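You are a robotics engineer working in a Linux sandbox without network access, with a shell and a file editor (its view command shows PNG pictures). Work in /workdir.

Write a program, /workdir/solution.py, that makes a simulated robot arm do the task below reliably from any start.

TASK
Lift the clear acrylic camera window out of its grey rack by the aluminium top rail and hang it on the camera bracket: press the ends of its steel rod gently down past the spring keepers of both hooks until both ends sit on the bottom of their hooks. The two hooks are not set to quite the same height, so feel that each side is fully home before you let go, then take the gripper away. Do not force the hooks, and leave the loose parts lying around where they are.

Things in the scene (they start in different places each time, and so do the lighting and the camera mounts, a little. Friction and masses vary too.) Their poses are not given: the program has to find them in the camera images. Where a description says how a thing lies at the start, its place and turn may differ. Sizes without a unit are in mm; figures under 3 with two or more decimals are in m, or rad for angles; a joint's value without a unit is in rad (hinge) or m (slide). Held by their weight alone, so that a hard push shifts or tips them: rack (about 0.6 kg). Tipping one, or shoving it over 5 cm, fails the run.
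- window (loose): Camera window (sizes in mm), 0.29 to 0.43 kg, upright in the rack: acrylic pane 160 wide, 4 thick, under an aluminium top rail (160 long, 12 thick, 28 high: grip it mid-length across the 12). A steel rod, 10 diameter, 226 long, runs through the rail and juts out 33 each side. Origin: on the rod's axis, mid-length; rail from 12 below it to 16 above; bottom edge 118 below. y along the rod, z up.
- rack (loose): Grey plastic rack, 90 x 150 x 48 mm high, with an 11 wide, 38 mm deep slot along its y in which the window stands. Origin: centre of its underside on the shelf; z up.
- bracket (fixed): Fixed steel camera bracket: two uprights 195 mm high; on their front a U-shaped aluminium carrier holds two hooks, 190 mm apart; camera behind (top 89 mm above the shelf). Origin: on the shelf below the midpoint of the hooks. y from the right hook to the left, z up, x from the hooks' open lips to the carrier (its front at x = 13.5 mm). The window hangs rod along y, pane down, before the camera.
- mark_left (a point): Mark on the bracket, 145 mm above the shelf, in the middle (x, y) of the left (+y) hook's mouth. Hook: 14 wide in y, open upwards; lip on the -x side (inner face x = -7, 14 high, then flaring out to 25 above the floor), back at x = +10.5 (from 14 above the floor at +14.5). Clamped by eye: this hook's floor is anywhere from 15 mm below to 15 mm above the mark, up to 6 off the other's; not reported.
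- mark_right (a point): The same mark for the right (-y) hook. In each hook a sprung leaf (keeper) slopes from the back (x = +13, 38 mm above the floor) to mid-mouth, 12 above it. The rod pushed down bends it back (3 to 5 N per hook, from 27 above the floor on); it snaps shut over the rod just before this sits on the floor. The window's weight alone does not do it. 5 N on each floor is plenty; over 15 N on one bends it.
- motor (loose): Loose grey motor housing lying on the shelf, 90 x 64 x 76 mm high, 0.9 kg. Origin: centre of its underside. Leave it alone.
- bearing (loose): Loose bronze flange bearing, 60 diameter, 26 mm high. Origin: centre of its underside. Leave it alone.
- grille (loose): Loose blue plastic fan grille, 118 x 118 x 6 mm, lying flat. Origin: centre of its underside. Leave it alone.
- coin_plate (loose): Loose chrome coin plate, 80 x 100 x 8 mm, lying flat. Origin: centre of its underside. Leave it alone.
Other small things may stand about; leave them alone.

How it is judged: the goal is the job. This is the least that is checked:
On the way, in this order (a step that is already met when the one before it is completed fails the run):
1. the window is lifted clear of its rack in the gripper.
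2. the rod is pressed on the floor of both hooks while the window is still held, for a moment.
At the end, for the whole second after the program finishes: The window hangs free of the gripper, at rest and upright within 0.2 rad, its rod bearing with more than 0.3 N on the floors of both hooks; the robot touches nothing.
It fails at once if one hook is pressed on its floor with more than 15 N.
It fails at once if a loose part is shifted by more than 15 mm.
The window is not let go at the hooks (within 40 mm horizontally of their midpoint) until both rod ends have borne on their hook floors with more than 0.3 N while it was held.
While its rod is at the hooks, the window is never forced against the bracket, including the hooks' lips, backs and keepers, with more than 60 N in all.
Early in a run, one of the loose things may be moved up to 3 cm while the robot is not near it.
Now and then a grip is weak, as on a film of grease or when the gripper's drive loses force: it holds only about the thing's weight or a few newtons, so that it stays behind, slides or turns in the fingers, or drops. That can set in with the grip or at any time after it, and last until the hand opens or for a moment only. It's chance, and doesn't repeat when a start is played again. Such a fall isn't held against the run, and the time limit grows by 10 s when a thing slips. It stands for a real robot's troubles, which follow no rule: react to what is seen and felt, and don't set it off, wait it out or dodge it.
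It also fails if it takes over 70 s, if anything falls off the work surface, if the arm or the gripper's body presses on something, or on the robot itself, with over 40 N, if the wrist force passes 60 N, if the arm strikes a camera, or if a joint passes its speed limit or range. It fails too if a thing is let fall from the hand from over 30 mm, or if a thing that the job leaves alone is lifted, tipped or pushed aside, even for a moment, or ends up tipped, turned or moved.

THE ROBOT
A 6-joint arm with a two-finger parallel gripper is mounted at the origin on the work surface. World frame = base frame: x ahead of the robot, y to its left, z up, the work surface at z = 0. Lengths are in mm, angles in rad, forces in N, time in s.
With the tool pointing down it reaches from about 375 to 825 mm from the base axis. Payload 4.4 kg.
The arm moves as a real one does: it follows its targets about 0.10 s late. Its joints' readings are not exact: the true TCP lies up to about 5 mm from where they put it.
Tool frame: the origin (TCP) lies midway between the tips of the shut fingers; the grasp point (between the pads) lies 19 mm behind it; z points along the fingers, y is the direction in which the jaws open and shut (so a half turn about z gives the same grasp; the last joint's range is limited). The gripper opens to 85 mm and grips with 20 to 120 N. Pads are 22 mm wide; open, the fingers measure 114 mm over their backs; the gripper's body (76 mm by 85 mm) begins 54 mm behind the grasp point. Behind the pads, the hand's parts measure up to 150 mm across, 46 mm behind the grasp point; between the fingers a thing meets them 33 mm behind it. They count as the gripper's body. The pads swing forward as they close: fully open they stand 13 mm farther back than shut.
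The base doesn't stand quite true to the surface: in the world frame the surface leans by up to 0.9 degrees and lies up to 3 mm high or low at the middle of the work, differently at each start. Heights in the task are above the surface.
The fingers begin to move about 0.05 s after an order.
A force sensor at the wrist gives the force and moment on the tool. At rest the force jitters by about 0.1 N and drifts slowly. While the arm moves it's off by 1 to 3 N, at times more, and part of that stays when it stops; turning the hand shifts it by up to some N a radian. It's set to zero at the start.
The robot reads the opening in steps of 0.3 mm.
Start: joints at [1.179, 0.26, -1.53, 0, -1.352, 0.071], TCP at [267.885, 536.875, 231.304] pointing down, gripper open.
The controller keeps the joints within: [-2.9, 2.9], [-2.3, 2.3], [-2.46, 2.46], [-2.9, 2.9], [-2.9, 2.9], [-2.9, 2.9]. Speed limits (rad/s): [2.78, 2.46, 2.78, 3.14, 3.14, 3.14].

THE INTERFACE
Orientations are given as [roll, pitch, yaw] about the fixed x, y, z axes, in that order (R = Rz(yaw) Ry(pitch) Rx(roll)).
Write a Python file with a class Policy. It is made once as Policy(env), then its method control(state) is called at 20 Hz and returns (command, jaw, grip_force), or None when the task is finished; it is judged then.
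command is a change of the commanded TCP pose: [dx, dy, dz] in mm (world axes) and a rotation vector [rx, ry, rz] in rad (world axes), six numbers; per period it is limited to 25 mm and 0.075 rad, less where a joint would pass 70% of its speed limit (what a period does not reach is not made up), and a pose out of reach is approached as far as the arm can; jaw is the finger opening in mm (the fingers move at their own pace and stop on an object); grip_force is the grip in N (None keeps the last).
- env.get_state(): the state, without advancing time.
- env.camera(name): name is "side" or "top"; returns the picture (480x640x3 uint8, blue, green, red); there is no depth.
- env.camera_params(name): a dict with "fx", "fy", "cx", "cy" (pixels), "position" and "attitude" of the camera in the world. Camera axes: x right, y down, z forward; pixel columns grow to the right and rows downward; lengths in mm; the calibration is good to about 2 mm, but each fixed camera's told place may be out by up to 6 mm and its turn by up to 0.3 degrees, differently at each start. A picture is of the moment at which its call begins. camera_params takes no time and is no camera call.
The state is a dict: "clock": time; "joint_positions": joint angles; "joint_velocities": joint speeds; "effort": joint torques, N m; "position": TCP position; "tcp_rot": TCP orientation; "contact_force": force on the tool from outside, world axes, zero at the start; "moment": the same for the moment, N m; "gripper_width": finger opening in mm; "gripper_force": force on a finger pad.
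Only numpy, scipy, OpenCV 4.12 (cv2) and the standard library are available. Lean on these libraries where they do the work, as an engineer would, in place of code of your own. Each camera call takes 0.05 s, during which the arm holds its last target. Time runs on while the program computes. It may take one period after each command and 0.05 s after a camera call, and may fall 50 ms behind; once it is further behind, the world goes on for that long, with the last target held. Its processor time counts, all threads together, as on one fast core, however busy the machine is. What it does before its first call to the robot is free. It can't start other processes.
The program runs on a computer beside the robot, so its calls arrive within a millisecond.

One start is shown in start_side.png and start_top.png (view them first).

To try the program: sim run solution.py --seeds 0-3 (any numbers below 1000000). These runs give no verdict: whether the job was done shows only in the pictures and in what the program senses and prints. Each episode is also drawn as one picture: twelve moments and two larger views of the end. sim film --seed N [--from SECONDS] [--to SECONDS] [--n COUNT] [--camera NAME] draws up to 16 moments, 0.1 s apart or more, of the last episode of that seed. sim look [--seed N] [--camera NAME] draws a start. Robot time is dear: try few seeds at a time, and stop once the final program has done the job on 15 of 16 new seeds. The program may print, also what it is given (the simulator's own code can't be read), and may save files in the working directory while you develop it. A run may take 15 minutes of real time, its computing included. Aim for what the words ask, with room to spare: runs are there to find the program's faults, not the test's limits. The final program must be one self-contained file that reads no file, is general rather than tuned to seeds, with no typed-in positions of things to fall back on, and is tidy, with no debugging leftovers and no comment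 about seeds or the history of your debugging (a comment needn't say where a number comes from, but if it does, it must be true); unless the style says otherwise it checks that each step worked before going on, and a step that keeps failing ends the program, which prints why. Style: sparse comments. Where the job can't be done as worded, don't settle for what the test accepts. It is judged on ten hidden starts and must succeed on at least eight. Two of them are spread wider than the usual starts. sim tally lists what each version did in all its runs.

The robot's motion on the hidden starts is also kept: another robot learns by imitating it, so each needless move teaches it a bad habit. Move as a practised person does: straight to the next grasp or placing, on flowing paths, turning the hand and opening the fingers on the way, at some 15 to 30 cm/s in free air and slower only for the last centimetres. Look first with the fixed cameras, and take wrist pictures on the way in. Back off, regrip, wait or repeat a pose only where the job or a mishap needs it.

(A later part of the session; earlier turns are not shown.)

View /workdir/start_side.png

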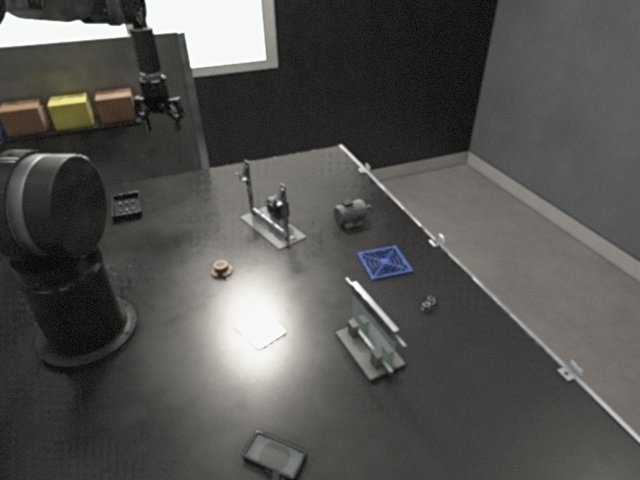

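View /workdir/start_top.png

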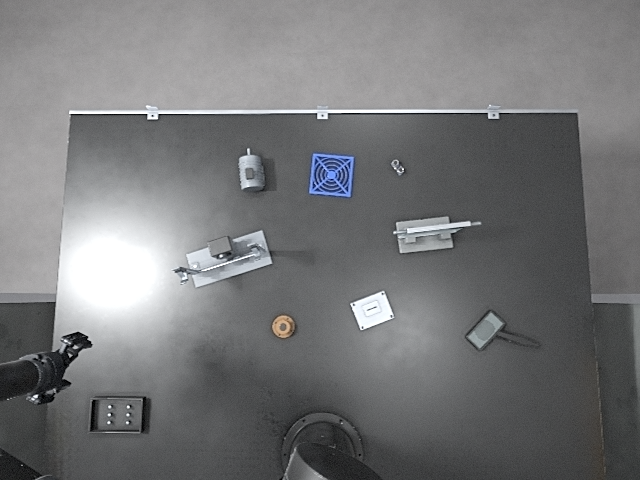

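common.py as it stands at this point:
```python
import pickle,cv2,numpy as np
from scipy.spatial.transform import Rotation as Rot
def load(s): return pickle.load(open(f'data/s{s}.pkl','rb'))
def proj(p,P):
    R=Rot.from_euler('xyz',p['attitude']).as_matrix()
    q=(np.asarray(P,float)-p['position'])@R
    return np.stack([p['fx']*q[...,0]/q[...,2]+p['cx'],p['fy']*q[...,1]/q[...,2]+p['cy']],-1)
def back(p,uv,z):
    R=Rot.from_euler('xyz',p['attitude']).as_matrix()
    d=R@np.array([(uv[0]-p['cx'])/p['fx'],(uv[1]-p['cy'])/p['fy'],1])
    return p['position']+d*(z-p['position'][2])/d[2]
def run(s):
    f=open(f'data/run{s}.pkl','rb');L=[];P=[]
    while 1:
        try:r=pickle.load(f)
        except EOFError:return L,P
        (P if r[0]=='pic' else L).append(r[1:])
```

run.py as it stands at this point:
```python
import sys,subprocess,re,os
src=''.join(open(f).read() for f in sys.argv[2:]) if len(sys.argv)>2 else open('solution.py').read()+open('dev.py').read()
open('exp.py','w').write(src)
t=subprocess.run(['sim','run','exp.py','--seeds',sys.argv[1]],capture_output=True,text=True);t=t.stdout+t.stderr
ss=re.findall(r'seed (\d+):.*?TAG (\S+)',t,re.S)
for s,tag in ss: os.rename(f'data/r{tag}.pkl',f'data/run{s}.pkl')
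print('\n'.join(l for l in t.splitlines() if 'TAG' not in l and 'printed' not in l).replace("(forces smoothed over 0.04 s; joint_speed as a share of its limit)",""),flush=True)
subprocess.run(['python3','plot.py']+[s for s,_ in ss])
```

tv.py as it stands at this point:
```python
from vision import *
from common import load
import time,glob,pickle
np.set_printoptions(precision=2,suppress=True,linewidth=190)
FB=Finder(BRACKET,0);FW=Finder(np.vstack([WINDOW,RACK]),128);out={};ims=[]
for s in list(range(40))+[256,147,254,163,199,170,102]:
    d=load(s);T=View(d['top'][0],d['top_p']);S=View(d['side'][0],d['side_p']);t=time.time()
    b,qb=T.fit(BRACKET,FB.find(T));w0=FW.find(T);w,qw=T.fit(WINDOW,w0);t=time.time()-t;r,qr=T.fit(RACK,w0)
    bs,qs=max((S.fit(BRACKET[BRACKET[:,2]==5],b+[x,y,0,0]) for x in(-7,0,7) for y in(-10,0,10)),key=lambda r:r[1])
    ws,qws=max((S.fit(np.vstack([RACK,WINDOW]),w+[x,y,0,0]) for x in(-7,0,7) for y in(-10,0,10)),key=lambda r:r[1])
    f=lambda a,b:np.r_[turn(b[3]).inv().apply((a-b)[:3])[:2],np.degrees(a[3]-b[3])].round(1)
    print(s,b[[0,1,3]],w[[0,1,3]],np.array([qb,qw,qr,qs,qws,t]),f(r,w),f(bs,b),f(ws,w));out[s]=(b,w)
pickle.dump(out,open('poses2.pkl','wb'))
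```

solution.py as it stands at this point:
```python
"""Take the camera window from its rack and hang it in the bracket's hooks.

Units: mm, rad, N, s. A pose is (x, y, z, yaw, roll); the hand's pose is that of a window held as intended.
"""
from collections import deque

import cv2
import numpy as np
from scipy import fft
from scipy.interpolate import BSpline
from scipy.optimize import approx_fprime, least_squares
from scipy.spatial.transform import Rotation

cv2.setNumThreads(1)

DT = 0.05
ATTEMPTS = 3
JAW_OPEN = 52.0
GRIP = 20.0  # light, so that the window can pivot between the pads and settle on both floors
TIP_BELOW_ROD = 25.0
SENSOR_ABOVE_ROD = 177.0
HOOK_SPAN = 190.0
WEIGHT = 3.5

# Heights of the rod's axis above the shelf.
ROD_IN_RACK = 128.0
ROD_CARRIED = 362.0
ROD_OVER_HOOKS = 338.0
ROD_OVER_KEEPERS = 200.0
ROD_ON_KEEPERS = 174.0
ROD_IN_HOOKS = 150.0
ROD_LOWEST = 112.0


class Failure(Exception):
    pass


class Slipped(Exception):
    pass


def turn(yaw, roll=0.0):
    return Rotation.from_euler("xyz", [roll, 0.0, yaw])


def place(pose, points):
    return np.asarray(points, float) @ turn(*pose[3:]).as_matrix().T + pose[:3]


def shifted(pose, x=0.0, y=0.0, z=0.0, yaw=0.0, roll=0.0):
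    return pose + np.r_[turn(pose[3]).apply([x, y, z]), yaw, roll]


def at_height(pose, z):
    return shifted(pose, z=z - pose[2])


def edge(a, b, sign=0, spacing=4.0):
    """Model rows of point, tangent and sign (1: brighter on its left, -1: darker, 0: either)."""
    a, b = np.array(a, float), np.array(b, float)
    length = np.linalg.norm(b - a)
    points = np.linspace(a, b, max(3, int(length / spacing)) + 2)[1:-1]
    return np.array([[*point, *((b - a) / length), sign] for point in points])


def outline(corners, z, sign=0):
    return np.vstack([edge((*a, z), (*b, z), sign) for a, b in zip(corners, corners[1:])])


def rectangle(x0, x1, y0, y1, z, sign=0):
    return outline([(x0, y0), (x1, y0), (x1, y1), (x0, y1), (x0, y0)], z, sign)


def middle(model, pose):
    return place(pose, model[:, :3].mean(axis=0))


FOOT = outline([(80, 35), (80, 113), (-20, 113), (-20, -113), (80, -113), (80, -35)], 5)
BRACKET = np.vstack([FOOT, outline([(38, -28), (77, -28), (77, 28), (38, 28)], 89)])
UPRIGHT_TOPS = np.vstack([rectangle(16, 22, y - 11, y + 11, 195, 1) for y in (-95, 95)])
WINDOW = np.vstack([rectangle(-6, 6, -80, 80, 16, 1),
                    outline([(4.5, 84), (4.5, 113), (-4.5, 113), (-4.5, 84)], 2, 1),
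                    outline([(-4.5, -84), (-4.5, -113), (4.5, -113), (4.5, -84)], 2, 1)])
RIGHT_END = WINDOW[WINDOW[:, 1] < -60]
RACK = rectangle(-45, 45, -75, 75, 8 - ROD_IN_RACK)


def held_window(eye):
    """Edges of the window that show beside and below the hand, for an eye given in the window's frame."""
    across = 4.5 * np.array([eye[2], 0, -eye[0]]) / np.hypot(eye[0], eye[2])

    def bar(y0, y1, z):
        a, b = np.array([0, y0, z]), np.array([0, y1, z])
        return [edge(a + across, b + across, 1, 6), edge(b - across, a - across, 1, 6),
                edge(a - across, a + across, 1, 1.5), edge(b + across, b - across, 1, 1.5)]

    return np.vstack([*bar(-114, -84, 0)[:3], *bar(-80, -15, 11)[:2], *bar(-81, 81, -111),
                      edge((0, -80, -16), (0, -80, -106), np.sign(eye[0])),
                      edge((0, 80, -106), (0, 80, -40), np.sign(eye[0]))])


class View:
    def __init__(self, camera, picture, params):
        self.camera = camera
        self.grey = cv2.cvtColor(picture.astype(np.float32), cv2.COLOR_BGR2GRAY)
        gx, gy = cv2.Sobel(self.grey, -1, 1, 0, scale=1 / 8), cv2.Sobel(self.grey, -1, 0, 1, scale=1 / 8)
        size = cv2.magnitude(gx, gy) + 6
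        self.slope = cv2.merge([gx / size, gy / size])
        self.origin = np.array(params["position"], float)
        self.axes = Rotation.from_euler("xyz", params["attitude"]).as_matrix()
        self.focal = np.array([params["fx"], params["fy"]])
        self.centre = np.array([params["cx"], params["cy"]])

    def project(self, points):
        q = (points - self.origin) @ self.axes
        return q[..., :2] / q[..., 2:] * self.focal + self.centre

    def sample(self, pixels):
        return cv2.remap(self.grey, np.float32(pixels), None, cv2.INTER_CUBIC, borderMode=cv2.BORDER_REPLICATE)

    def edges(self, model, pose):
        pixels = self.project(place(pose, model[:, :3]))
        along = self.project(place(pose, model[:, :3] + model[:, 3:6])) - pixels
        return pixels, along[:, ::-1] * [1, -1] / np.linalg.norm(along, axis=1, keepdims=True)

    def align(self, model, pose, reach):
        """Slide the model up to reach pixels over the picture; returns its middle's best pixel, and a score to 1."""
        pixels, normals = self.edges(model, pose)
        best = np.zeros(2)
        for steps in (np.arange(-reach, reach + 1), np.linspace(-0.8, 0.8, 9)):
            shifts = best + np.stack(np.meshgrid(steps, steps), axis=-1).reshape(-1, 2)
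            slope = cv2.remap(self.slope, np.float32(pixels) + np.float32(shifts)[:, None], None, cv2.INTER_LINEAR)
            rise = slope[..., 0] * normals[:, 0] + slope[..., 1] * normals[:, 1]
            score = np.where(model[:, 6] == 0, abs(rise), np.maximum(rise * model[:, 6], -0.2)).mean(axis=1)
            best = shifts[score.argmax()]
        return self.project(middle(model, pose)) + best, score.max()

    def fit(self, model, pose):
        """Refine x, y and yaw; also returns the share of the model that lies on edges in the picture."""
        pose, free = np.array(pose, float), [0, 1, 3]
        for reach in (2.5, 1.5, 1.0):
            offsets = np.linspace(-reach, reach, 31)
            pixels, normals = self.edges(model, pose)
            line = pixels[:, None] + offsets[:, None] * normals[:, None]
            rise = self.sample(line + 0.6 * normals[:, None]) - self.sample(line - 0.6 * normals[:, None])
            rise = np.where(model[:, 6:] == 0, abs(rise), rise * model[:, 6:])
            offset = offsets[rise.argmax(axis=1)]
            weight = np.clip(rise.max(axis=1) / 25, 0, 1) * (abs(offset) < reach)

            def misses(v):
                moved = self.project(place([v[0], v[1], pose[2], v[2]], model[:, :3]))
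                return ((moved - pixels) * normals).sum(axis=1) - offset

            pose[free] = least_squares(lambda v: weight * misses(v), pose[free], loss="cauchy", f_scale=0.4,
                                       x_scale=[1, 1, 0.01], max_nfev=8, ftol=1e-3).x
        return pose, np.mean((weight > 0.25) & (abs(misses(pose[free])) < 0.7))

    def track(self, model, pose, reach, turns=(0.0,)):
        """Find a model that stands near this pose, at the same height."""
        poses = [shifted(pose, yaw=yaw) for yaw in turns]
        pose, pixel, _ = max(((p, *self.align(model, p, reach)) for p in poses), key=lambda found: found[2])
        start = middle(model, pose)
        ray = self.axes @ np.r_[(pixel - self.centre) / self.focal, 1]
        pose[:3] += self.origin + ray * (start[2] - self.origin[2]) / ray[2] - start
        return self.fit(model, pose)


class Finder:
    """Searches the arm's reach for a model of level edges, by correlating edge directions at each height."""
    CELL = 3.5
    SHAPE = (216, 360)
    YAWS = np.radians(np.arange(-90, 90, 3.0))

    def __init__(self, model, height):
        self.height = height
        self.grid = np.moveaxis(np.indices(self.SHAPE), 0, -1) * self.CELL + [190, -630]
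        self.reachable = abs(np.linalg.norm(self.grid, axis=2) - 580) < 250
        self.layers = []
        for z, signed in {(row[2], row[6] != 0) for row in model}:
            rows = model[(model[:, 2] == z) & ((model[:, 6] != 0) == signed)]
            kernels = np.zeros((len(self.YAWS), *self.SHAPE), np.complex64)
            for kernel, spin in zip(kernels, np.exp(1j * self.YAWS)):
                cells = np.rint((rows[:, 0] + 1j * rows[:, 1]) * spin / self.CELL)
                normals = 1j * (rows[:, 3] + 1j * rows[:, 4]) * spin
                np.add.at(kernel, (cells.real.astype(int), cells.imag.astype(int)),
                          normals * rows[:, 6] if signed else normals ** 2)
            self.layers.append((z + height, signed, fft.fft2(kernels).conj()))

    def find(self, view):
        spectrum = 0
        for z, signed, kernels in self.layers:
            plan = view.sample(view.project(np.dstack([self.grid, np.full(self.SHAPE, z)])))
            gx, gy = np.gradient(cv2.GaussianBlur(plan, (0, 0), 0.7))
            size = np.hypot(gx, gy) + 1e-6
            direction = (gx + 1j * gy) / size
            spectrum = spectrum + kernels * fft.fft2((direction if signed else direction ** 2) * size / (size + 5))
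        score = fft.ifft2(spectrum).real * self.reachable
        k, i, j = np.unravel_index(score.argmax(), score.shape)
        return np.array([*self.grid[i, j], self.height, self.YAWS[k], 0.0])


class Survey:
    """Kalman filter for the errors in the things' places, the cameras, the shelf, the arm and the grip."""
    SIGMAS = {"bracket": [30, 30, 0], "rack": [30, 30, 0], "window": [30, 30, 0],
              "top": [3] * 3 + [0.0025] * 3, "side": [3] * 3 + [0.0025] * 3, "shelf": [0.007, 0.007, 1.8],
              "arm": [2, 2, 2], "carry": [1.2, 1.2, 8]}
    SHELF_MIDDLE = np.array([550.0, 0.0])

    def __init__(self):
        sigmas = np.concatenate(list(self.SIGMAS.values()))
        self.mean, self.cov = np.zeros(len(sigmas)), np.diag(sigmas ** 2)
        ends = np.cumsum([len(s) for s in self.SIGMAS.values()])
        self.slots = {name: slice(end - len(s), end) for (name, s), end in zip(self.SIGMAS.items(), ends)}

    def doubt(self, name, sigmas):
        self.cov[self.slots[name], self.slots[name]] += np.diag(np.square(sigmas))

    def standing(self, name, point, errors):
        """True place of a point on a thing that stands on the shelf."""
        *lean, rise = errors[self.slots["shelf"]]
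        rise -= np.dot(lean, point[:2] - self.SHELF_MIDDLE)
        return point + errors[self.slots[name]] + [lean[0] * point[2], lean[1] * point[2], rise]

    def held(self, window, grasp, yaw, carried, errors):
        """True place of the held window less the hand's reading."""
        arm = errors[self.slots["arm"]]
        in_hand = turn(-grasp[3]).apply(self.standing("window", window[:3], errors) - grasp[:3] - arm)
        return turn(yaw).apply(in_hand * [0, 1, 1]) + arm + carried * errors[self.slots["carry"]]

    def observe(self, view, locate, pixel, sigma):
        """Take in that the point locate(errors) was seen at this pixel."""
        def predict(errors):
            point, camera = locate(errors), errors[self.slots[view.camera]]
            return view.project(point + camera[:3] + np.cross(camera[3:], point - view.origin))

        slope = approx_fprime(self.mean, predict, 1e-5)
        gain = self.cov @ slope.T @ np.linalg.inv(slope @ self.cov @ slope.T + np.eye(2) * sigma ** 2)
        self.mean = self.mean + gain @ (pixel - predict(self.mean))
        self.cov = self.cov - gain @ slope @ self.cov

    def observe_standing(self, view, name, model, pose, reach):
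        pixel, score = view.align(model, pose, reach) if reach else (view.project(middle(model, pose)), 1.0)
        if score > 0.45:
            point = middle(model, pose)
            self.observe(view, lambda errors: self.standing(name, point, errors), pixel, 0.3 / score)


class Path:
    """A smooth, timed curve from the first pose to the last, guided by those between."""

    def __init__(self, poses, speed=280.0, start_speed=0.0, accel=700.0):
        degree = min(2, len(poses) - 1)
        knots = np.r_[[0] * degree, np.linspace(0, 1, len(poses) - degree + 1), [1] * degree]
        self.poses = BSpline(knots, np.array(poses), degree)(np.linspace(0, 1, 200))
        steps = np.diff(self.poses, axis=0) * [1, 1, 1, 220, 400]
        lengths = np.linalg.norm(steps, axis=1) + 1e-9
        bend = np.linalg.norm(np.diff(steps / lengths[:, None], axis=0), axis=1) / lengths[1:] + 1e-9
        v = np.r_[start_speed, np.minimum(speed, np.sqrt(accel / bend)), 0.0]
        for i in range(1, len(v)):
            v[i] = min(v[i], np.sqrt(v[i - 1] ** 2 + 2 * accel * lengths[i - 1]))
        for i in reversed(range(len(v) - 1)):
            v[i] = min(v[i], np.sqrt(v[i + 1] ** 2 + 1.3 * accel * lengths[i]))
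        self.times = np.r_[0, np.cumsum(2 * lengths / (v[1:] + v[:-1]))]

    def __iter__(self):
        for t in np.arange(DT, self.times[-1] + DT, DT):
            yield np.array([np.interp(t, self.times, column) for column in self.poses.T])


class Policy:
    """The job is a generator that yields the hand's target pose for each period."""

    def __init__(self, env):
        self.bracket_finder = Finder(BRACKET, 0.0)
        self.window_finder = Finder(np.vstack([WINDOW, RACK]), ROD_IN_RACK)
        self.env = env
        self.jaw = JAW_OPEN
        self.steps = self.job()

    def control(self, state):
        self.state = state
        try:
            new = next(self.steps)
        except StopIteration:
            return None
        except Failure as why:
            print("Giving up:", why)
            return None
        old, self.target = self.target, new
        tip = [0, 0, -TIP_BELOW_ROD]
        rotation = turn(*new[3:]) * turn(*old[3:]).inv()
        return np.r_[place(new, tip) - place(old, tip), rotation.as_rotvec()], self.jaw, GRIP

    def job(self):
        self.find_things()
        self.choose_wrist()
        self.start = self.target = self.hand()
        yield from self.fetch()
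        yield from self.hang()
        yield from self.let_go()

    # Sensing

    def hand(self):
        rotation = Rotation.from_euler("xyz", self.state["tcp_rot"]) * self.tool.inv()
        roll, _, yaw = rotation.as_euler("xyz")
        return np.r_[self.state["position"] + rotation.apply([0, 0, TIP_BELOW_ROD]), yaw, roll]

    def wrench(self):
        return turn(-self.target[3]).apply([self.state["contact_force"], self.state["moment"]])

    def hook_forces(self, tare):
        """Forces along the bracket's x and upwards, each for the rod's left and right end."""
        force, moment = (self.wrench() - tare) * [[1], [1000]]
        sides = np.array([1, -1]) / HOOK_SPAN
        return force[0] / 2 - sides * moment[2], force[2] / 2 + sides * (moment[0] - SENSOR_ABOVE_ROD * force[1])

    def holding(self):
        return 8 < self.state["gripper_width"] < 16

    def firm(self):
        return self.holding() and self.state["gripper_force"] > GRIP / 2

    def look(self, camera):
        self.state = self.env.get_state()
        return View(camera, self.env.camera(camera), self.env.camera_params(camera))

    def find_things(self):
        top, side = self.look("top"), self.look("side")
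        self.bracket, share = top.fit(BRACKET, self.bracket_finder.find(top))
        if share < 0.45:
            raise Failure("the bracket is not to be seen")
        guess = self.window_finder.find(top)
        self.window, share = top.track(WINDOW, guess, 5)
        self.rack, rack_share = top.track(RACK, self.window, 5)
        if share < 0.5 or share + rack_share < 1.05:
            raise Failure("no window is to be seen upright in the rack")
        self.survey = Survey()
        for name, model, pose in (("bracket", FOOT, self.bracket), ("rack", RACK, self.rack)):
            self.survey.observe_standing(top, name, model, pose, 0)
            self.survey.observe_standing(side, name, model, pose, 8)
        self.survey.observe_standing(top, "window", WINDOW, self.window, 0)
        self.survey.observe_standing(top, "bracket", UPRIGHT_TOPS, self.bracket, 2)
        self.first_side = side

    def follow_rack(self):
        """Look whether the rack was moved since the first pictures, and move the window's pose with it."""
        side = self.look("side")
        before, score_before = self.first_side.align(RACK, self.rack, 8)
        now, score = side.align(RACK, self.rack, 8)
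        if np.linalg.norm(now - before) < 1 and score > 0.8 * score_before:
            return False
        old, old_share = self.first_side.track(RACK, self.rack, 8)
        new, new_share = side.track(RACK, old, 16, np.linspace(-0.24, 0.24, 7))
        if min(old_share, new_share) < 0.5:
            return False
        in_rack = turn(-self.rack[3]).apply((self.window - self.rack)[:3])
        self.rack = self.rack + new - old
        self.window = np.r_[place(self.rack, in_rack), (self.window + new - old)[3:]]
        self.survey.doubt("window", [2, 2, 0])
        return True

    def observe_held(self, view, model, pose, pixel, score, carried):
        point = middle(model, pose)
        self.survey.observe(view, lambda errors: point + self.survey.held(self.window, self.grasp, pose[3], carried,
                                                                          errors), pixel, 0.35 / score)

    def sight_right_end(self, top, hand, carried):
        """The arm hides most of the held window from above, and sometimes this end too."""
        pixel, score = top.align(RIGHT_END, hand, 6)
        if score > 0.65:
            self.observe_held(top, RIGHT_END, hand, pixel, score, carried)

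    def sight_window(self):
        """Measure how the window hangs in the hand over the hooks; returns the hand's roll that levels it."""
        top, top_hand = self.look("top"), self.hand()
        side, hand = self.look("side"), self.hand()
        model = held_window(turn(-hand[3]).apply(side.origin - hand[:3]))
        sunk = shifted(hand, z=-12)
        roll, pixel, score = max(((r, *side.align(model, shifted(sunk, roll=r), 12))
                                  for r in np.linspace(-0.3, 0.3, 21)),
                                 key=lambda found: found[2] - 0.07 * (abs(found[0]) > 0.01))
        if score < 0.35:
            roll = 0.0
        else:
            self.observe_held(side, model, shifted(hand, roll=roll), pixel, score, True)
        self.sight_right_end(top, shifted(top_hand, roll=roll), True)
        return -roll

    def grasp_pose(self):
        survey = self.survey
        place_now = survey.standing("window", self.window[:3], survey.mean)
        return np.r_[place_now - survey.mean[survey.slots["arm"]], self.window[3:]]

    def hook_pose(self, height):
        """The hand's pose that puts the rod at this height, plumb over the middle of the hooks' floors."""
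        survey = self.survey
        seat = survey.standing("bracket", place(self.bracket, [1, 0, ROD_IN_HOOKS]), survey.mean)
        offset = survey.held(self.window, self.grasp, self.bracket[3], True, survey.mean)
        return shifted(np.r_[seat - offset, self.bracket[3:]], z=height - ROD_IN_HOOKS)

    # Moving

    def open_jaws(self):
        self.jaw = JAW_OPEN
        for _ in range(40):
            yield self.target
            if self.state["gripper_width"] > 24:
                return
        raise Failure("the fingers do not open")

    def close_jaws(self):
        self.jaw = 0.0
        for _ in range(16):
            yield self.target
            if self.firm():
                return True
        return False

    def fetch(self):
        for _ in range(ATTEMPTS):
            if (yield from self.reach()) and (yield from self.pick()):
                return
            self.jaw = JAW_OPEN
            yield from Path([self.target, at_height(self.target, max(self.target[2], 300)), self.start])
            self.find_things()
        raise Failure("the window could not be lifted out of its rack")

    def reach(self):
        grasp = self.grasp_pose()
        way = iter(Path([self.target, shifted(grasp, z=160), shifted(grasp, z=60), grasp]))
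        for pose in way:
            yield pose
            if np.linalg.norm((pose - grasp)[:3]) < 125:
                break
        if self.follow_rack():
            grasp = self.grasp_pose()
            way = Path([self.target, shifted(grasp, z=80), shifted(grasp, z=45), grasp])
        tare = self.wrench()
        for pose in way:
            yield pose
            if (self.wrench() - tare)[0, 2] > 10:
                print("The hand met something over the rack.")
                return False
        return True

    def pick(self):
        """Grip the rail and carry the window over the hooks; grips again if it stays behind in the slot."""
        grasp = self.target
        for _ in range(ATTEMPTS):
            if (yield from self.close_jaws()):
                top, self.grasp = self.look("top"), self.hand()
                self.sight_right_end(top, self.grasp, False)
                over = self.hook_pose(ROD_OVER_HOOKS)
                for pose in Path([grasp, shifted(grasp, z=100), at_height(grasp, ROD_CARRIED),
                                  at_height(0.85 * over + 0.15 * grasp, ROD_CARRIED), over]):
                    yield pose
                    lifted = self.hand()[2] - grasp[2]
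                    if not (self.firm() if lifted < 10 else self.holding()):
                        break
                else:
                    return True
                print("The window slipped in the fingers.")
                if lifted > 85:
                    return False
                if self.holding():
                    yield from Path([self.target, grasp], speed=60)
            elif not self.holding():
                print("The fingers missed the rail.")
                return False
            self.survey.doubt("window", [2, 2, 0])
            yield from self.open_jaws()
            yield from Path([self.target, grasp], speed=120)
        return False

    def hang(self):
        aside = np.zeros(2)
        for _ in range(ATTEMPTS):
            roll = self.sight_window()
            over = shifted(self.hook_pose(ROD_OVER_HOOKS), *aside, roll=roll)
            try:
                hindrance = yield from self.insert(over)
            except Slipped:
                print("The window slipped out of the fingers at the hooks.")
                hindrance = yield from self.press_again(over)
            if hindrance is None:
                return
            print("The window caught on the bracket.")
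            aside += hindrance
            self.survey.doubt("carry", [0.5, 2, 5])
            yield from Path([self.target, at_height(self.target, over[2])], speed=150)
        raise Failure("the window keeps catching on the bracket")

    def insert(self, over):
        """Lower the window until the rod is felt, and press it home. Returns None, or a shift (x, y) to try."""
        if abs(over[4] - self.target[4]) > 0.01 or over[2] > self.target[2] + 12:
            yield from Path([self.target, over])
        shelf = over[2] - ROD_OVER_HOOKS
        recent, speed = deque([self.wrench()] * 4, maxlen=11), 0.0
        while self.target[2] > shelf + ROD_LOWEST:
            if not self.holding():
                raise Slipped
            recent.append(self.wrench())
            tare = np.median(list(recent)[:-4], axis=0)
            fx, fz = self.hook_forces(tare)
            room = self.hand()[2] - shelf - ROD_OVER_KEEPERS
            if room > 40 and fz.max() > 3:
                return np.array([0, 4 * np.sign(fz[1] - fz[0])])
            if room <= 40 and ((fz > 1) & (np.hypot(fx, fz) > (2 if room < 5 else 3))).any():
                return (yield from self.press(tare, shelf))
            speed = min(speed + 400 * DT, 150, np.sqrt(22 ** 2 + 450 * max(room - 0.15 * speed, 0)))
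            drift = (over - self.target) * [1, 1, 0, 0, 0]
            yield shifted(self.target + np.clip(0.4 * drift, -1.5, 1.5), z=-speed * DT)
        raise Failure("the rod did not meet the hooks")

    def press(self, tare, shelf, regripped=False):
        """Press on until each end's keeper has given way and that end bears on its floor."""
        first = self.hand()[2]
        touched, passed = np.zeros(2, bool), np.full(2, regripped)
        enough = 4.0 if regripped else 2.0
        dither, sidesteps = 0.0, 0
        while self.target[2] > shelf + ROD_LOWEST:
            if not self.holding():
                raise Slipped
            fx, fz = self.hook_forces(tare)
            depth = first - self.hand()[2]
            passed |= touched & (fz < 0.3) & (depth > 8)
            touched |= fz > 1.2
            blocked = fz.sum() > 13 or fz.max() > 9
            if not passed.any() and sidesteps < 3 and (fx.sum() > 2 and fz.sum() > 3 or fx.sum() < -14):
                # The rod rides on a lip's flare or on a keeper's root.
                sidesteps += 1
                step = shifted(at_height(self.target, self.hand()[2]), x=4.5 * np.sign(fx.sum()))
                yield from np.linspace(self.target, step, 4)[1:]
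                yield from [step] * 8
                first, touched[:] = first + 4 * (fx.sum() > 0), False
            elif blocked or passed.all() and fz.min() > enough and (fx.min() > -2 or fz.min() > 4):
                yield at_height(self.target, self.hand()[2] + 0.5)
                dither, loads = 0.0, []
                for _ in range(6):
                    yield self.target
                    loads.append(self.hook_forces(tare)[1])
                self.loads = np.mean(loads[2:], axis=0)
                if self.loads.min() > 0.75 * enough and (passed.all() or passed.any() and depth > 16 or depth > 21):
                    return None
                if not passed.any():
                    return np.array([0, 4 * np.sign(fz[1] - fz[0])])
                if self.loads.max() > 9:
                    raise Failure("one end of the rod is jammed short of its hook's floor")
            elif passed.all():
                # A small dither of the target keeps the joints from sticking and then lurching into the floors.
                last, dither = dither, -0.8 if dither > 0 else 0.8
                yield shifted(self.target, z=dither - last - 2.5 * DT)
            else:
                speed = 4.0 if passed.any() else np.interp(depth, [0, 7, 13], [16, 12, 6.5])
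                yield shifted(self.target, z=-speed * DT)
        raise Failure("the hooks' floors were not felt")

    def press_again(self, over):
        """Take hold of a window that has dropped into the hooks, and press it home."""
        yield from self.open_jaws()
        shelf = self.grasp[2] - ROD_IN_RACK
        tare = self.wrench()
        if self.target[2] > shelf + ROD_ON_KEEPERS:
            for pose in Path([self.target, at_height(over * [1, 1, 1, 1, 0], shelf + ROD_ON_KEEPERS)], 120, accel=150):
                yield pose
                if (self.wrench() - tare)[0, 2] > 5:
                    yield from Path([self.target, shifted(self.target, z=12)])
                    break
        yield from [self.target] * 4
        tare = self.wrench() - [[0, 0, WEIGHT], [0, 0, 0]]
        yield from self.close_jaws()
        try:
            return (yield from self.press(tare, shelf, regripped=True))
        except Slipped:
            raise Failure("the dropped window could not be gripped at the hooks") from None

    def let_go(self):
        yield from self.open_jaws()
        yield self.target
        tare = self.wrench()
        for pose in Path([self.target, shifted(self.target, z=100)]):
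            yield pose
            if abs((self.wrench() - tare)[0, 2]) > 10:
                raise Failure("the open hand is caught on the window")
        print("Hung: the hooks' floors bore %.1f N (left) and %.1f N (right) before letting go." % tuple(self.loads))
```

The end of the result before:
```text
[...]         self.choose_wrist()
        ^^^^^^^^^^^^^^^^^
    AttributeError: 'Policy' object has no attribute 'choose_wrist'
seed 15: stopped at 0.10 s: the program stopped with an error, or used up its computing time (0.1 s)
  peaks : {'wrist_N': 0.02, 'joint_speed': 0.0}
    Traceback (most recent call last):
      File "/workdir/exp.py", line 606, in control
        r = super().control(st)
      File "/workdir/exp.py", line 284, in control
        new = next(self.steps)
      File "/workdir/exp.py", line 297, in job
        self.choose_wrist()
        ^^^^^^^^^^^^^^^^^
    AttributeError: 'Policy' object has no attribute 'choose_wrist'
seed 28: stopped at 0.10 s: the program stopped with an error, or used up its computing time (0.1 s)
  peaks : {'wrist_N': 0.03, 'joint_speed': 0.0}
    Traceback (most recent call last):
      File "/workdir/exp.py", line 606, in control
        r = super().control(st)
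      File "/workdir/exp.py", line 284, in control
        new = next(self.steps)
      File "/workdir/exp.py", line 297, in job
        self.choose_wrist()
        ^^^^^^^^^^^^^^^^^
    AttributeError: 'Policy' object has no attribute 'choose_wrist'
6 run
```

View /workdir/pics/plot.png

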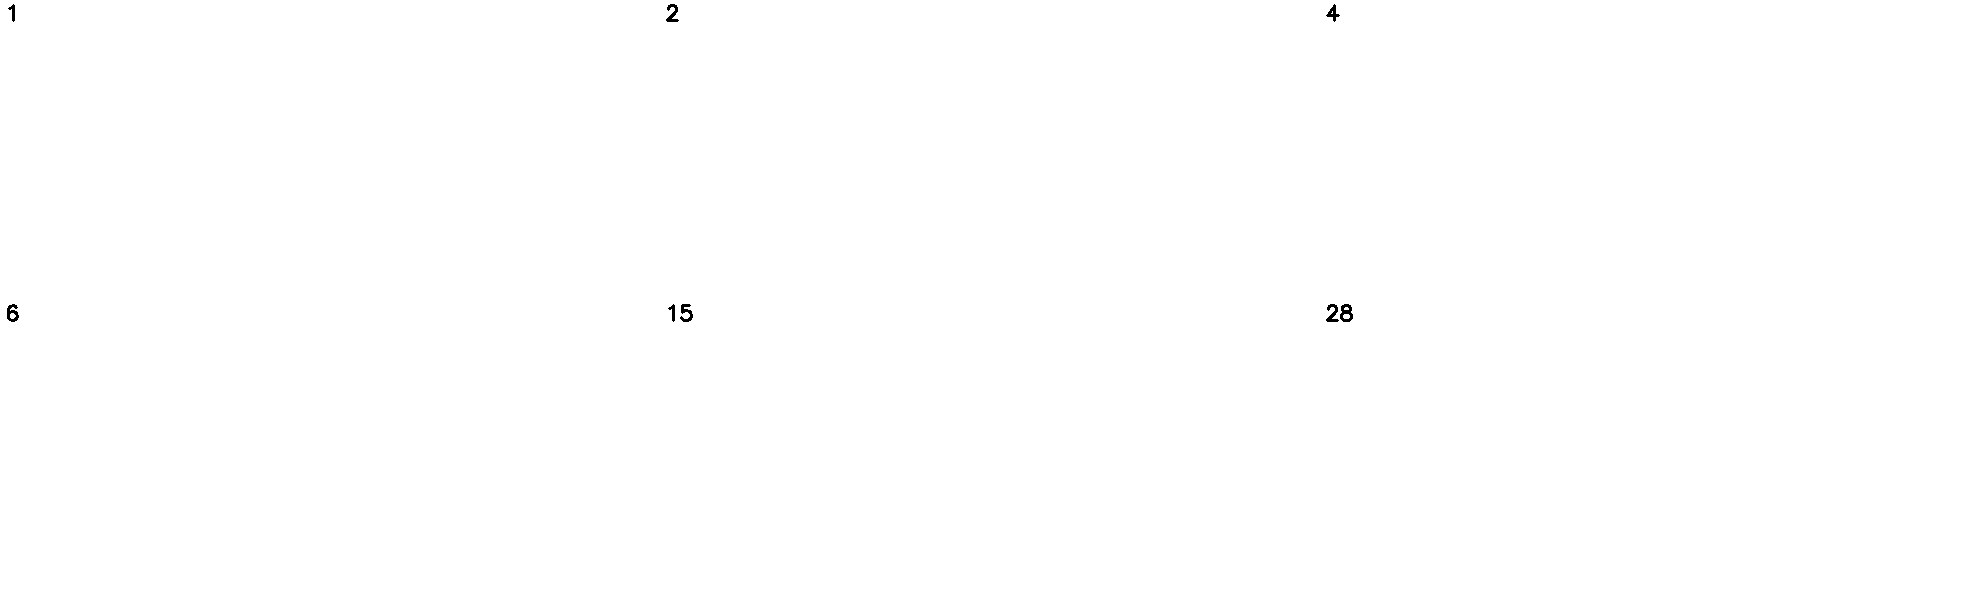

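```bash
cd /workdir; python3 - <<'E'
t=open('solution.py').read()
t=t.replace('''    def open_jaws(self):''','''    def choose_wrist(self):
        """Of the two ways round to hold the rail, take the shorter turn unless the last joint would run out."""
        last_joint = min(np.arctan2(p[1], p[0]) - p[3] - np.pi / 2 for p in (self.window, self.bracket))
        self.tool = turn(np.pi / 2 if last_joint > -2.85 else -np.pi / 2, np.pi)

    def open_jaws(self):''')
open('solution.py','w').write(t)
E
cat > off.py <<'E'
from common import load
from solution import *
import pickle,time
np.set_printoptions(precision=1,suppress=True)
po=pickle.load(open('poses2.pkl','rb'))
class Env:
    k=0
    def get_state(s):return d['st']
    def camera(s,n):s.k+=1;return d[n][s.k%4]
    def camera_params(s,n):return d[n+'_p']
P=Policy(Env())
for s,(b,w) in po.items():
    d=load(s);t=time.time();P.find_things();t1=time.time();m=P.follow_rack();t2=time.time()
    f=lambda a,b:np.r_[turn(-b[3]).apply((a-b)[:3]),np.degrees(a[3]-b[3])]
    print(s,f(P.bracket,b),f(P.window,w),f(P.rack,P.window),f(P.grasp_pose(),P.window),m,'%.2f %.3f'%(t1-t,t2-t1))
E
python3 off.py;  python3 run.py 1 | grep -v drawn
```

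```text
seed 1: ran (16.55 s, 0.25 s of it while the program computed)
  peaks : {'wrist_N': 18.46, 'joint_speed': 0.25}
     | top0 0.85 r0.00 [ 1.5 -0.3  0. ] | side1 0.64 r0.00 [ 0.2 -0.2 -2.9] | top1 0.84 r0.00 [ 1.1 -1.4  1.6]
    Hung: the hooks' floors bore 8.8 N (left) and 13.5 N (right) before letting go.
    after: spread [0.  0.2 0. ] score 0.62
1 run
1 t 9.4-13.6 peak [ 9.  13.7] final fx,fz [-0.3 -0.   8.9 13.5] z 146.9 grip 25
Traceback (most recent call last):
  File "/workdir/off.py", line 15, in <module>
    print(s,f(P.bracket,b),f(P.window,w),f(P.rack,P.window),f(P.grasp_pose(),P.window),m,'%.2f %.3f'%(t1-t,t2-t1))
            ~^^^^^^^^^^^^^
  File "/workdir/off.py", line 14, in <lambda>
    f=lambda a,b:np.r_[turn(-b[3]).apply((a-b)[:3]),np.degrees(a[3]-b[3])]
                                          ~^~
ValueError: operands could not be broadcast together with shapes (5,) (4,)
```

```bash
cd /workdir; sed -i 's/(a-b)\[:3\]/a[:3]-b[:3]/' off.py; python3 off.py; cat > tail.py <<'E'
from common import *
import sys
np.set_printoptions(precision=2,suppress=True,floatmode='fixed',sign=' ',linewidth=200)
for s in sys.argv[2:]:
    L=[l for l in run(s)[0] if 'press' in l[3]][-int(sys.argv[1]):]
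    for a,l in zip(L,L[1:]):
        st=l[0];print('%.2f cmd %.2f z %.2f dz %.2f'%(st['clock'],a[1][2],st['position'][2]+25,st['position'][2]-a[0]['position'][2]),(st['joint_positions']-a[0]['joint_positions'])[[1,2,4]]*1e3,st['effort'][[1,2,4]],np.ravel(l[2]),'%.0f'%st['gripper_force'])
E
python3 tail.py 45 1
```

```text
0 [-0.  0.  0.  0.] [ 0.   0.3 -0.  -0. ] [-1.  -4.7  0.  -0.1] [-0.3 -1.3 -1.5  0. ] False 0.24 0.005
1 [-0.1 -0.   0.   0. ] [-0.   0.4 -0.  -0. ] [-1.7 -4.6  0.  -0. ] [ 1.4 -3.7 -1.2  0. ] False 0.22 0.005
2 [ 0.  0.  0. -0.] [ 0.  0. -0. -0.] [0.4 0.4 0.  0. ] [ 1.1 -1.1 -0.4  0. ] False 0.21 0.005
3 [-0. -0.  0.  0.] [-0. -0. -0.  0.] [ 1.4  1.3  0.  -0.3] [ 0.7  0.2 -0.7  0. ] False 0.21 0.005
4 [ 0.  0.  0. -0.] [-0. -0. -0.  0.] [-1.6 -9.2  0.   0.3] [ 1.7 -1.2 -0.4  0. ] False 0.21 0.004
5 [ 0.   0.2  0.  -0. ] [-0.  0. -0.  0.] [-1.  -1.4  0.  -0.1] [-0.5 -0.9  0.6  0. ] False 0.23 0.006
6 [ 0.  -0.1  0.  -0. ] [-0.  0. -0.  0.] [-1.4 10.1  0.  -0.3] [1.8 2.7 0.2 0. ] False 0.22 0.004
7 [ 0.  -0.1  0.  -0. ] [ 0.   0.1 -0.   0. ] [ 1.3  4.4  0.  -0.3] [-2.   1.1  2.5  0. ] False 0.22 0.004
8 [ 0.  0.  0. -0.] [-0.   0.2 -0.   0. ] [-1.   4.3  0.  -0.3] [ 0.  -0.6  1.2  0. ] False 0.23 0.005
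9 [-0. -0.  0. -0.] [-0. -0. -0. -0.] [-1.2  0.4  0.  -0.3] [-4.5  1.4 -1.5  0. ] False 0.25 0.006
10 [-0. -0.  0.  0.] [ 0.  -0.1 -0.   0. ] [-1.2 -5.8  0.  -0.2] [ 1.1  1.9 -0.9  0. ] False 0.25 0.005
11 [ 0.  0.  0. -0.] [-0.   0.9 -0.   0. ] [ 0.8  1.4  0.  -0.1] [3.6 0.  0.  0. ] False 0.21 0.004
12 [-0.  -0.1  0.  -0. ] [ 0.  -0.1 -0.  -0. ] [ 0.8  9.   0.  -0.3] [-1.   0.4 -1.7  0. ] False 0.22 0.006
13 [-0.  -0.1  0.   0. ] [-0. -0. -0.  0.] [-0.5  5.6  0.  -0.4] [-3.7 -2.   2.6  0. ] False 0.22 0.005
14 [0. 0. 0. 0.] [-0. -0. -0.  0.] [ 0.3 -6.4  0.  -0.2] [-1.  -1.4 -1.6  0. ] False 0.25 0.005
15 [-0.1 -0.1  0.  -0. ] [-0.  -0.2 -0.  -0. ] [-0.9 -4.4  0.  -0.5] [ 0.7 -2.3 -0.9  0. ] False 0.23 0.005
16 [-0.  0.  0. -0.] [-0.   0.1 -0.  -0. ] [-0.8  4.6  0.  -0.2] [ 3.6  0.4 -0.4  0. ] False 0.24 0.006
17 [-0. -0.  0.  0.] [ 0.  -3.4 -0.  -0. ] [-1.1  7.   0.  -0.3] [ 4.4 -1.6 -1.8  0. ] False 0.24 0.005
18 [-0.   0.1  0.   0. ] [ 0.  -0.2 -0.   0. ] [ 1.2  5.   0.  -0. ] [-1.2  1.  -0.4  0. ] False 0.25 0.005
19 [-0.  0.  0. -0.] [-0.  -0.1 -0.  -0.1] [ 0.8 -7.4  0.  -0. ] [-0.6 -2.7  1.5  0. ] False 0.25 0.005
20 [-0.   0.1  0.  -0. ] [ 0.  -0.2 -0.   0. ] [ 1.  -4.1  0.  -0.1] [-0.8  1.4 -0.3  0. ] False 0.25 0.005
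21 [-0. -0.  0. -0.] [-0.  -0.2 -0.   0.1] [-1.   6.1  0.  -0.5] [-3.7 -1.7 -0.5  0. ] False 0.21 0.005
22 [ 0.  0.  0. -0.] [-0.  -0.1 -0.   0. ] [-1.3 -0.8  0.   0.1] [ 1.5  0.4 -0.6  0. ] False 0.27 0.006
23 [ 0.1 -0.   0.   0. ] [ 0.  -0.6 -0.   0. ] [ 0.7  1.2  0.  -0.5] [-2.2  2.   0.7  0. ] False 0.25 0.006
24 [-0.  -0.1  0.   0. ] [ 0.  0. -0.  0.] [ 0.3 -3.2  0.  -0.2] [ 1.2 -2.2 -0.   0. ] False 0.23 0.005
25 [0. 0. 0. 0.] [-0.  -0.2 -0.  -0. ] [-2.6 -5.7  0.  -0.6] [3.8 1.3 1.2 0. ] False 0.23 0.005
26 [ 0.  0.  0. -0.] [ 0.  0. -0.  0.] [-1.5  0.6  0.  -0.6] [ 3.5 -2.4  0.7  0. ] False 0.24 0.005
27 [ 0. -0.  0. -0.] [-0.   0.1 -0.   0. ] [ 1.5  2.1  0.  -0.4] [-4.1  0.7  0.9  0. ] False 0.23 0.005
28 [-0. -0.  0. -0.] [ 0.   0.3 -0.  -0. ] [0.4 3.7 0.  0.2] [-1.1  0.3 -0.2  0. ] False 0.23 0.006
29 [-0.  -0.1  0.   0. ] [-0.  -0.2 -0.  -0. ] [-0.3 -7.3  0.  -0.3] [ 0.5 -0.1 -0.1  0. ] False 0.22 0.005
30 [ 0.1  0.   0.  -0. ] [-0.  -0.2 -0.   0.1] [ 1.1  4.   0.  -0.9] [2.8 1.3 1.4 0. ] False 0.25 0.005
31 [-0.   0.1  0.   0. ] [ 0.  -0.1 -0.   0. ] [ 1.7 -0.4  0.  -0.1] [-4.4 -3.5  0.1  0. ] False 0.24 0.004
32 [ 0.  0.  0. -0.] [ 0.   0.2 -0.  -0.1] [-0.1  2.1  0.  -0.1] [ 0.8 -0.4  0.7  0. ] False 0.24 0.005
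33 [-0.  0.  0.  0.] [-0.   0.1 -0.   0.1] [-1.7  5.   0.  -0.3] [-0.5 -1.4 -0.4  0. ] False 0.22 0.006
34 [-0.  0.  0. -0.] [-0.1  0.5 -0.  -0. ] [-0.  -8.4  0.  -0.3] [1.2 0.9 0.1 0. ] False 0.22 0.005
35 [ 0. -0.  0. -0.] [-0.   0.5 -0.   0. ] [-0.3 -5.   0.  -0. ] [-2.9 -1.  -0.   0. ] False 0.23 0.005
36 [ 0.  -0.1  0.   0. ] [-0. -0. -0.  0.] [-2.   3.3  0.  -0.4] [1.3 2.7 1.1 0. ] False 0.21 0.005
37 [-0.   0.1  0.  -0. ] [ 0.1 15.6 -0.  -0.1] [-0.1 -8.1  0.  -0.1] [-1.5 -0.1 -1.6  0. ] False 0.22 0.005
38 [ 0. -0.  0.  0.] [-0.  -0.1 -0.  -0. ] [ 2.3  5.9  0.  -0.4] [-2.6  2.   0.3  0. ] False 0.21 0.005
39 [0. 0. 0. 0.] [-0.  -0.4 -0.  -0.1] [ 1.5 -5.2  0.   0.1] [ 2.2  0.9 -0.1  0. ] False 0.23 0.005
256 [ 0.   0.1  0.  -0. ] [-0.   0.2 -0.  -0. ] [-7.7 -1.2  0.  -0.7] [ 1.8 -3.9 -2.3  0. ] False 0.25 0.005
147 [-0.  0.  0. -0.] [ 0.   0.1 -0.  -0. ] [ 1.1 -2.7  0.  -0.2] [0.4 3.7 0.6 0. ] False 0.22 0.005
254 [ 0.  -0.1  0.   0. ] [-0.   0.1 -0.  -0. ] [ 0.8  4.9  0.  -0.1] [-3.6 -0.1  0.7  0. ] False 0.23 0.005
163 [ 0.   0.1  0.  -0. ] [-0.  -0.  -0.   0.1] [-1.6 -3.2  0.  -0.1] [-2.8 -1.5 -2.5  0. ] False 0.23 0.006
199 [ 0.  -0.1  0.  -0. ] [ 0.1  2.1 -0.  -0. ] [ -2.2 -10.5   0.   -2.1] [0.8 1.7 1.7 0. ] False 0.23 0.006
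170 [ 0.  -0.1  0.  -0. ] [ 0.  -0.1 -0.   0. ] [-0.8 -7.   0.  -0.3] [0.9 0.9 1.5 0. ] False 0.24 0.006
102 [-0.  0.  0.  0.] [ -0.  -12.9  -0.    0.1] [-0.5  8.2  0.  -0.3] [-0.2 -6.9 -2.9  0. ] False 0.28 0.006
11.45 cmd 151.18 z 151.33 dz -0.03 [ 0.05  0.01  0.02] [-30.32  11.90   8.59] [-3.27  0.16  0.30 -0.68] 22
11.50 cmd 149.46 z 151.23 dz -0.10 [ 0.16  0.00 -0.00] [-34.99  13.33   8.08] [-3.11  0.18  0.62 -0.17] 22
11.55 cmd 150.93 z 151.11 dz -0.12 [ 0.19  0.00  0.00] [-31.66  10.89   9.22] [-3.13  0.15  0.72  0.16] 22
11.60 cmd 149.21 z 150.95 dz -0.16 [ 0.25  0.01  0.00] [-36.41  12.16   8.89] [-3.27  0.02  0.26  0.33] 22
11.65 cmd 150.68 z 150.82 dz -0.13 [ 0.20 -0.00  0.98] [-32.92   9.65   7.77] [-3.28  0.04  0.54 -0.08] 22
11.70 cmd 148.96 z 150.69 dz -0.13 [ 0.22 -0.01  0.69] [-37.30  10.72   7.26] [-3.60 -0.17  0.18 -0.14] 22
11.75 cmd 150.43 z 150.64 dz -0.05 [ 0.17  0.01  0.01] [-33.29   7.73   8.42] [-3.48  0.04  0.07  0.05] 22
11.80 cmd 148.71 z 150.54 dz -0.10 [ 0.15 -0.01 -0.01] [-37.53   8.79   7.82] [-3.50 -0.14 -0.02  0.04] 22
11.85 cmd 150.18 z 150.47 dz -0.07 [ 0.12  0.00  0.01] [-33.24   5.66   8.86] [-3.57 -0.11  0.30  0.00] 22
11.90 cmd 148.46 z 150.40 dz -0.07 [ 0.11  0.01 -0.00] [-37.19   6.41   8.44] [-3.51 -0.12 -0.13  0.02] 22
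11.95 cmd 149.93 z 150.25 dz -0.15 [ 0.08 -0.21  0.48] [-32.60   7.11   8.09] [-3.54  0.12  0.25 -0.01] 22
12.00 cmd 148.21 z 149.88 dz -0.38 [ 0.11 -0.64  0.72] [-36.54  11.69   7.43] [-3.48  0.08 -0.33 -0.35] 22
12.05 cmd 149.68 z 149.54 dz -0.34 [ 0.08 -0.61 -0.01] [-32.55  12.32   8.55] [-3.33  0.04 -0.78 -0.09] 22
12.10 cmd 147.96 z 149.22 dz -0.31 [ 0.16 -0.45  0.01] [-37.14  14.71   8.02] [-3.69  0.09 -1.65 -0.02] 22
12.15 cmd 149.43 z 149.05 dz -0.17 [ 0.15 -0.15 -0.00] [-33.54  13.08   9.12] [-3.66  0.08 -1.74 -0.07] 22
12.20 cmd 147.71 z 148.91 dz -0.15 [ 0.20 -0.04  0.01] [-38.21  14.88   8.62] [-3.87  0.07 -3.29  0.17] 22
12.25 cmd 149.18 z 148.80 dz -0.11 [ 0.18  0.02  0.78] [-34.90  13.24   7.47] [-0.43 -1.14 -4.63 -3.22] 20
12.30 cmd 147.46 z 148.67 dz -0.13 [ 0.20 -0.01  1.28] [-39.52  15.28   6.58] [-0.93 -0.09 -3.66  0.16] 21
12.35 cmd 148.93 z 148.60 dz -0.08 [ 0.11 -0.01 -0.00] [-35.36  13.39   7.59] [-0.32  0.14 -3.20  0.02] 21
12.40 cmd 147.21 z 148.53 dz -0.07 [ 0.12  0.01  0.02] [-39.14  15.29   6.80] [-0.34  0.03 -2.66 -0.10] 21
12.45 cmd 148.68 z 148.50 dz -0.03 [ 0.05 -0.01 -0.01] [-34.45  13.19   7.70] [-0.31  0.07 -2.67  0.24] 21
12.50 cmd 146.96 z 148.45 dz -0.04 [ 0.07 -0.00 -0.02] [-38.14  14.82   7.11] [-0.33 -0.10 -2.43  0.17] 21
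12.55 cmd 148.43 z 148.46 dz 0.01 [-0.02  0.00  0.01] [-31.82  12.57   8.17] [-0.48  0.09 -2.43  0.24] 21
12.60 cmd 146.71 z 148.46 dz -0.00 [ 0.01  0.01  0.02] [-35.95  14.04   7.66] [-0.47  0.04 -2.37  0.23] 21
12.65 cmd 148.18 z 148.45 dz -0.01 [ 0.01 -0.01  0.63] [-29.33  11.68   6.98] [-1.33  0.16 -2.30  0.44] 22
12.70 cmd 146.46 z 148.46 dz 0.01 [-0.02  0.00  0.60] [-33.20  12.98   6.30] [-1.09 -0.10 -2.60  0.49] 21
12.75 cmd 147.93 z 148.41 dz -0.05 [ 0.08 -0.00  0.00] [-29.39  10.39   7.24] [-1.13 -0.05 -2.14  0.44] 21
12.80 cmd 146.21 z 148.25 dz -0.16 [ 0.26  0.02 -0.01] [-35.31  11.40   6.67] [-0.71 -0.13 -1.48  0.28] 22
12.85 cmd 147.68 z 148.10 dz -0.15 [ 0.25  0.03  0.04] [-32.32   8.70   7.64] [ 0.03  0.43  0.01  2.42] 22
12.90 cmd 145.96 z 147.95 dz -0.15 [ 0.26  0.02  0.00] [-36.37   9.60   7.09] [ 0.03  0.76 -0.09  3.56] 22
12.95 cmd 147.43 z 147.84 dz -0.11 [ 0.16 -0.02  0.59] [-31.41   6.53   6.65] [ 0.13 -0.37  0.05  4.70] 22
13.00 cmd 145.71 z 147.78 dz -0.06 [ 0.11  0.01  0.50] [-34.73   7.33   6.16] [ 0.02 -0.33  0.29  3.82] 22
13.05 cmd 147.18 z 147.73 dz -0.04 [ 0.07 -0.00  0.01] [-29.90   4.10   7.31] [-0.06 -0.26  0.12  4.46] 22
13.10 cmd 145.46 z 147.66 dz -0.07 [ 0.10 -0.02 -0.01] [-33.54   4.70   6.80] [-0.11  0.03  0.00  4.09] 22
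13.15 cmd 146.93 z 147.63 dz -0.03 [ 0.07  0.02  0.01] [-29.09   1.26   7.85] [ 0.00 -0.07  0.13  4.52] 22
13.20 cmd 145.21 z 147.53 dz -0.09 [ 0.14 -0.01  0.01] [-33.09   1.62   7.43] [-0.09  0.11  0.32  4.09] 22
13.25 cmd 146.68 z 147.30 dz -0.23 [ 0.11 -0.34  0.82] [-28.74   3.34   6.43] [ 0.35 -0.01 -0.27  4.88] 22
13.30 cmd 144.96 z 146.99 dz -0.31 [ 0.06 -0.58  0.69] [-32.29   6.91   5.88] [ 0.89  1.40  5.02  9.87] 24
13.35 cmd 147.49 z 146.90 dz -0.08 [-0.01 -0.19  0.26] [-28.36   3.62   6.27] [None] 25
13.40 cmd 147.49 z 146.91 dz 0.00 [-0.01 -0.01  0.02] [-44.73   9.35   3.83] [-0.44  0.02  8.91 13.49] 25
13.45 cmd 147.49 z 146.91 dz 0.00 [ 0.01  0.02 -0.00] [-44.71  10.03   2.73] [-0.38  0.01  8.98 13.38] 25
13.50 cmd 147.49 z 146.90 dz -0.01 [-0.00 -0.02  0.00] [-43.59   9.95   2.45] [-0.55  0.11  8.86 13.52] 25
13.55 cmd 147.49 z 146.90 dz -0.00 [ 0.01  0.01 -0.00] [-43.08   9.85   2.20] [-0.44  0.06  8.86 13.45] 25
13.60 cmd 147.49 z 146.91 dz 0.01 [-0.02  0.01 -0.00] [-42.83   9.89   2.23] [-0.35 -0.03  8.87 13.53] 25
```

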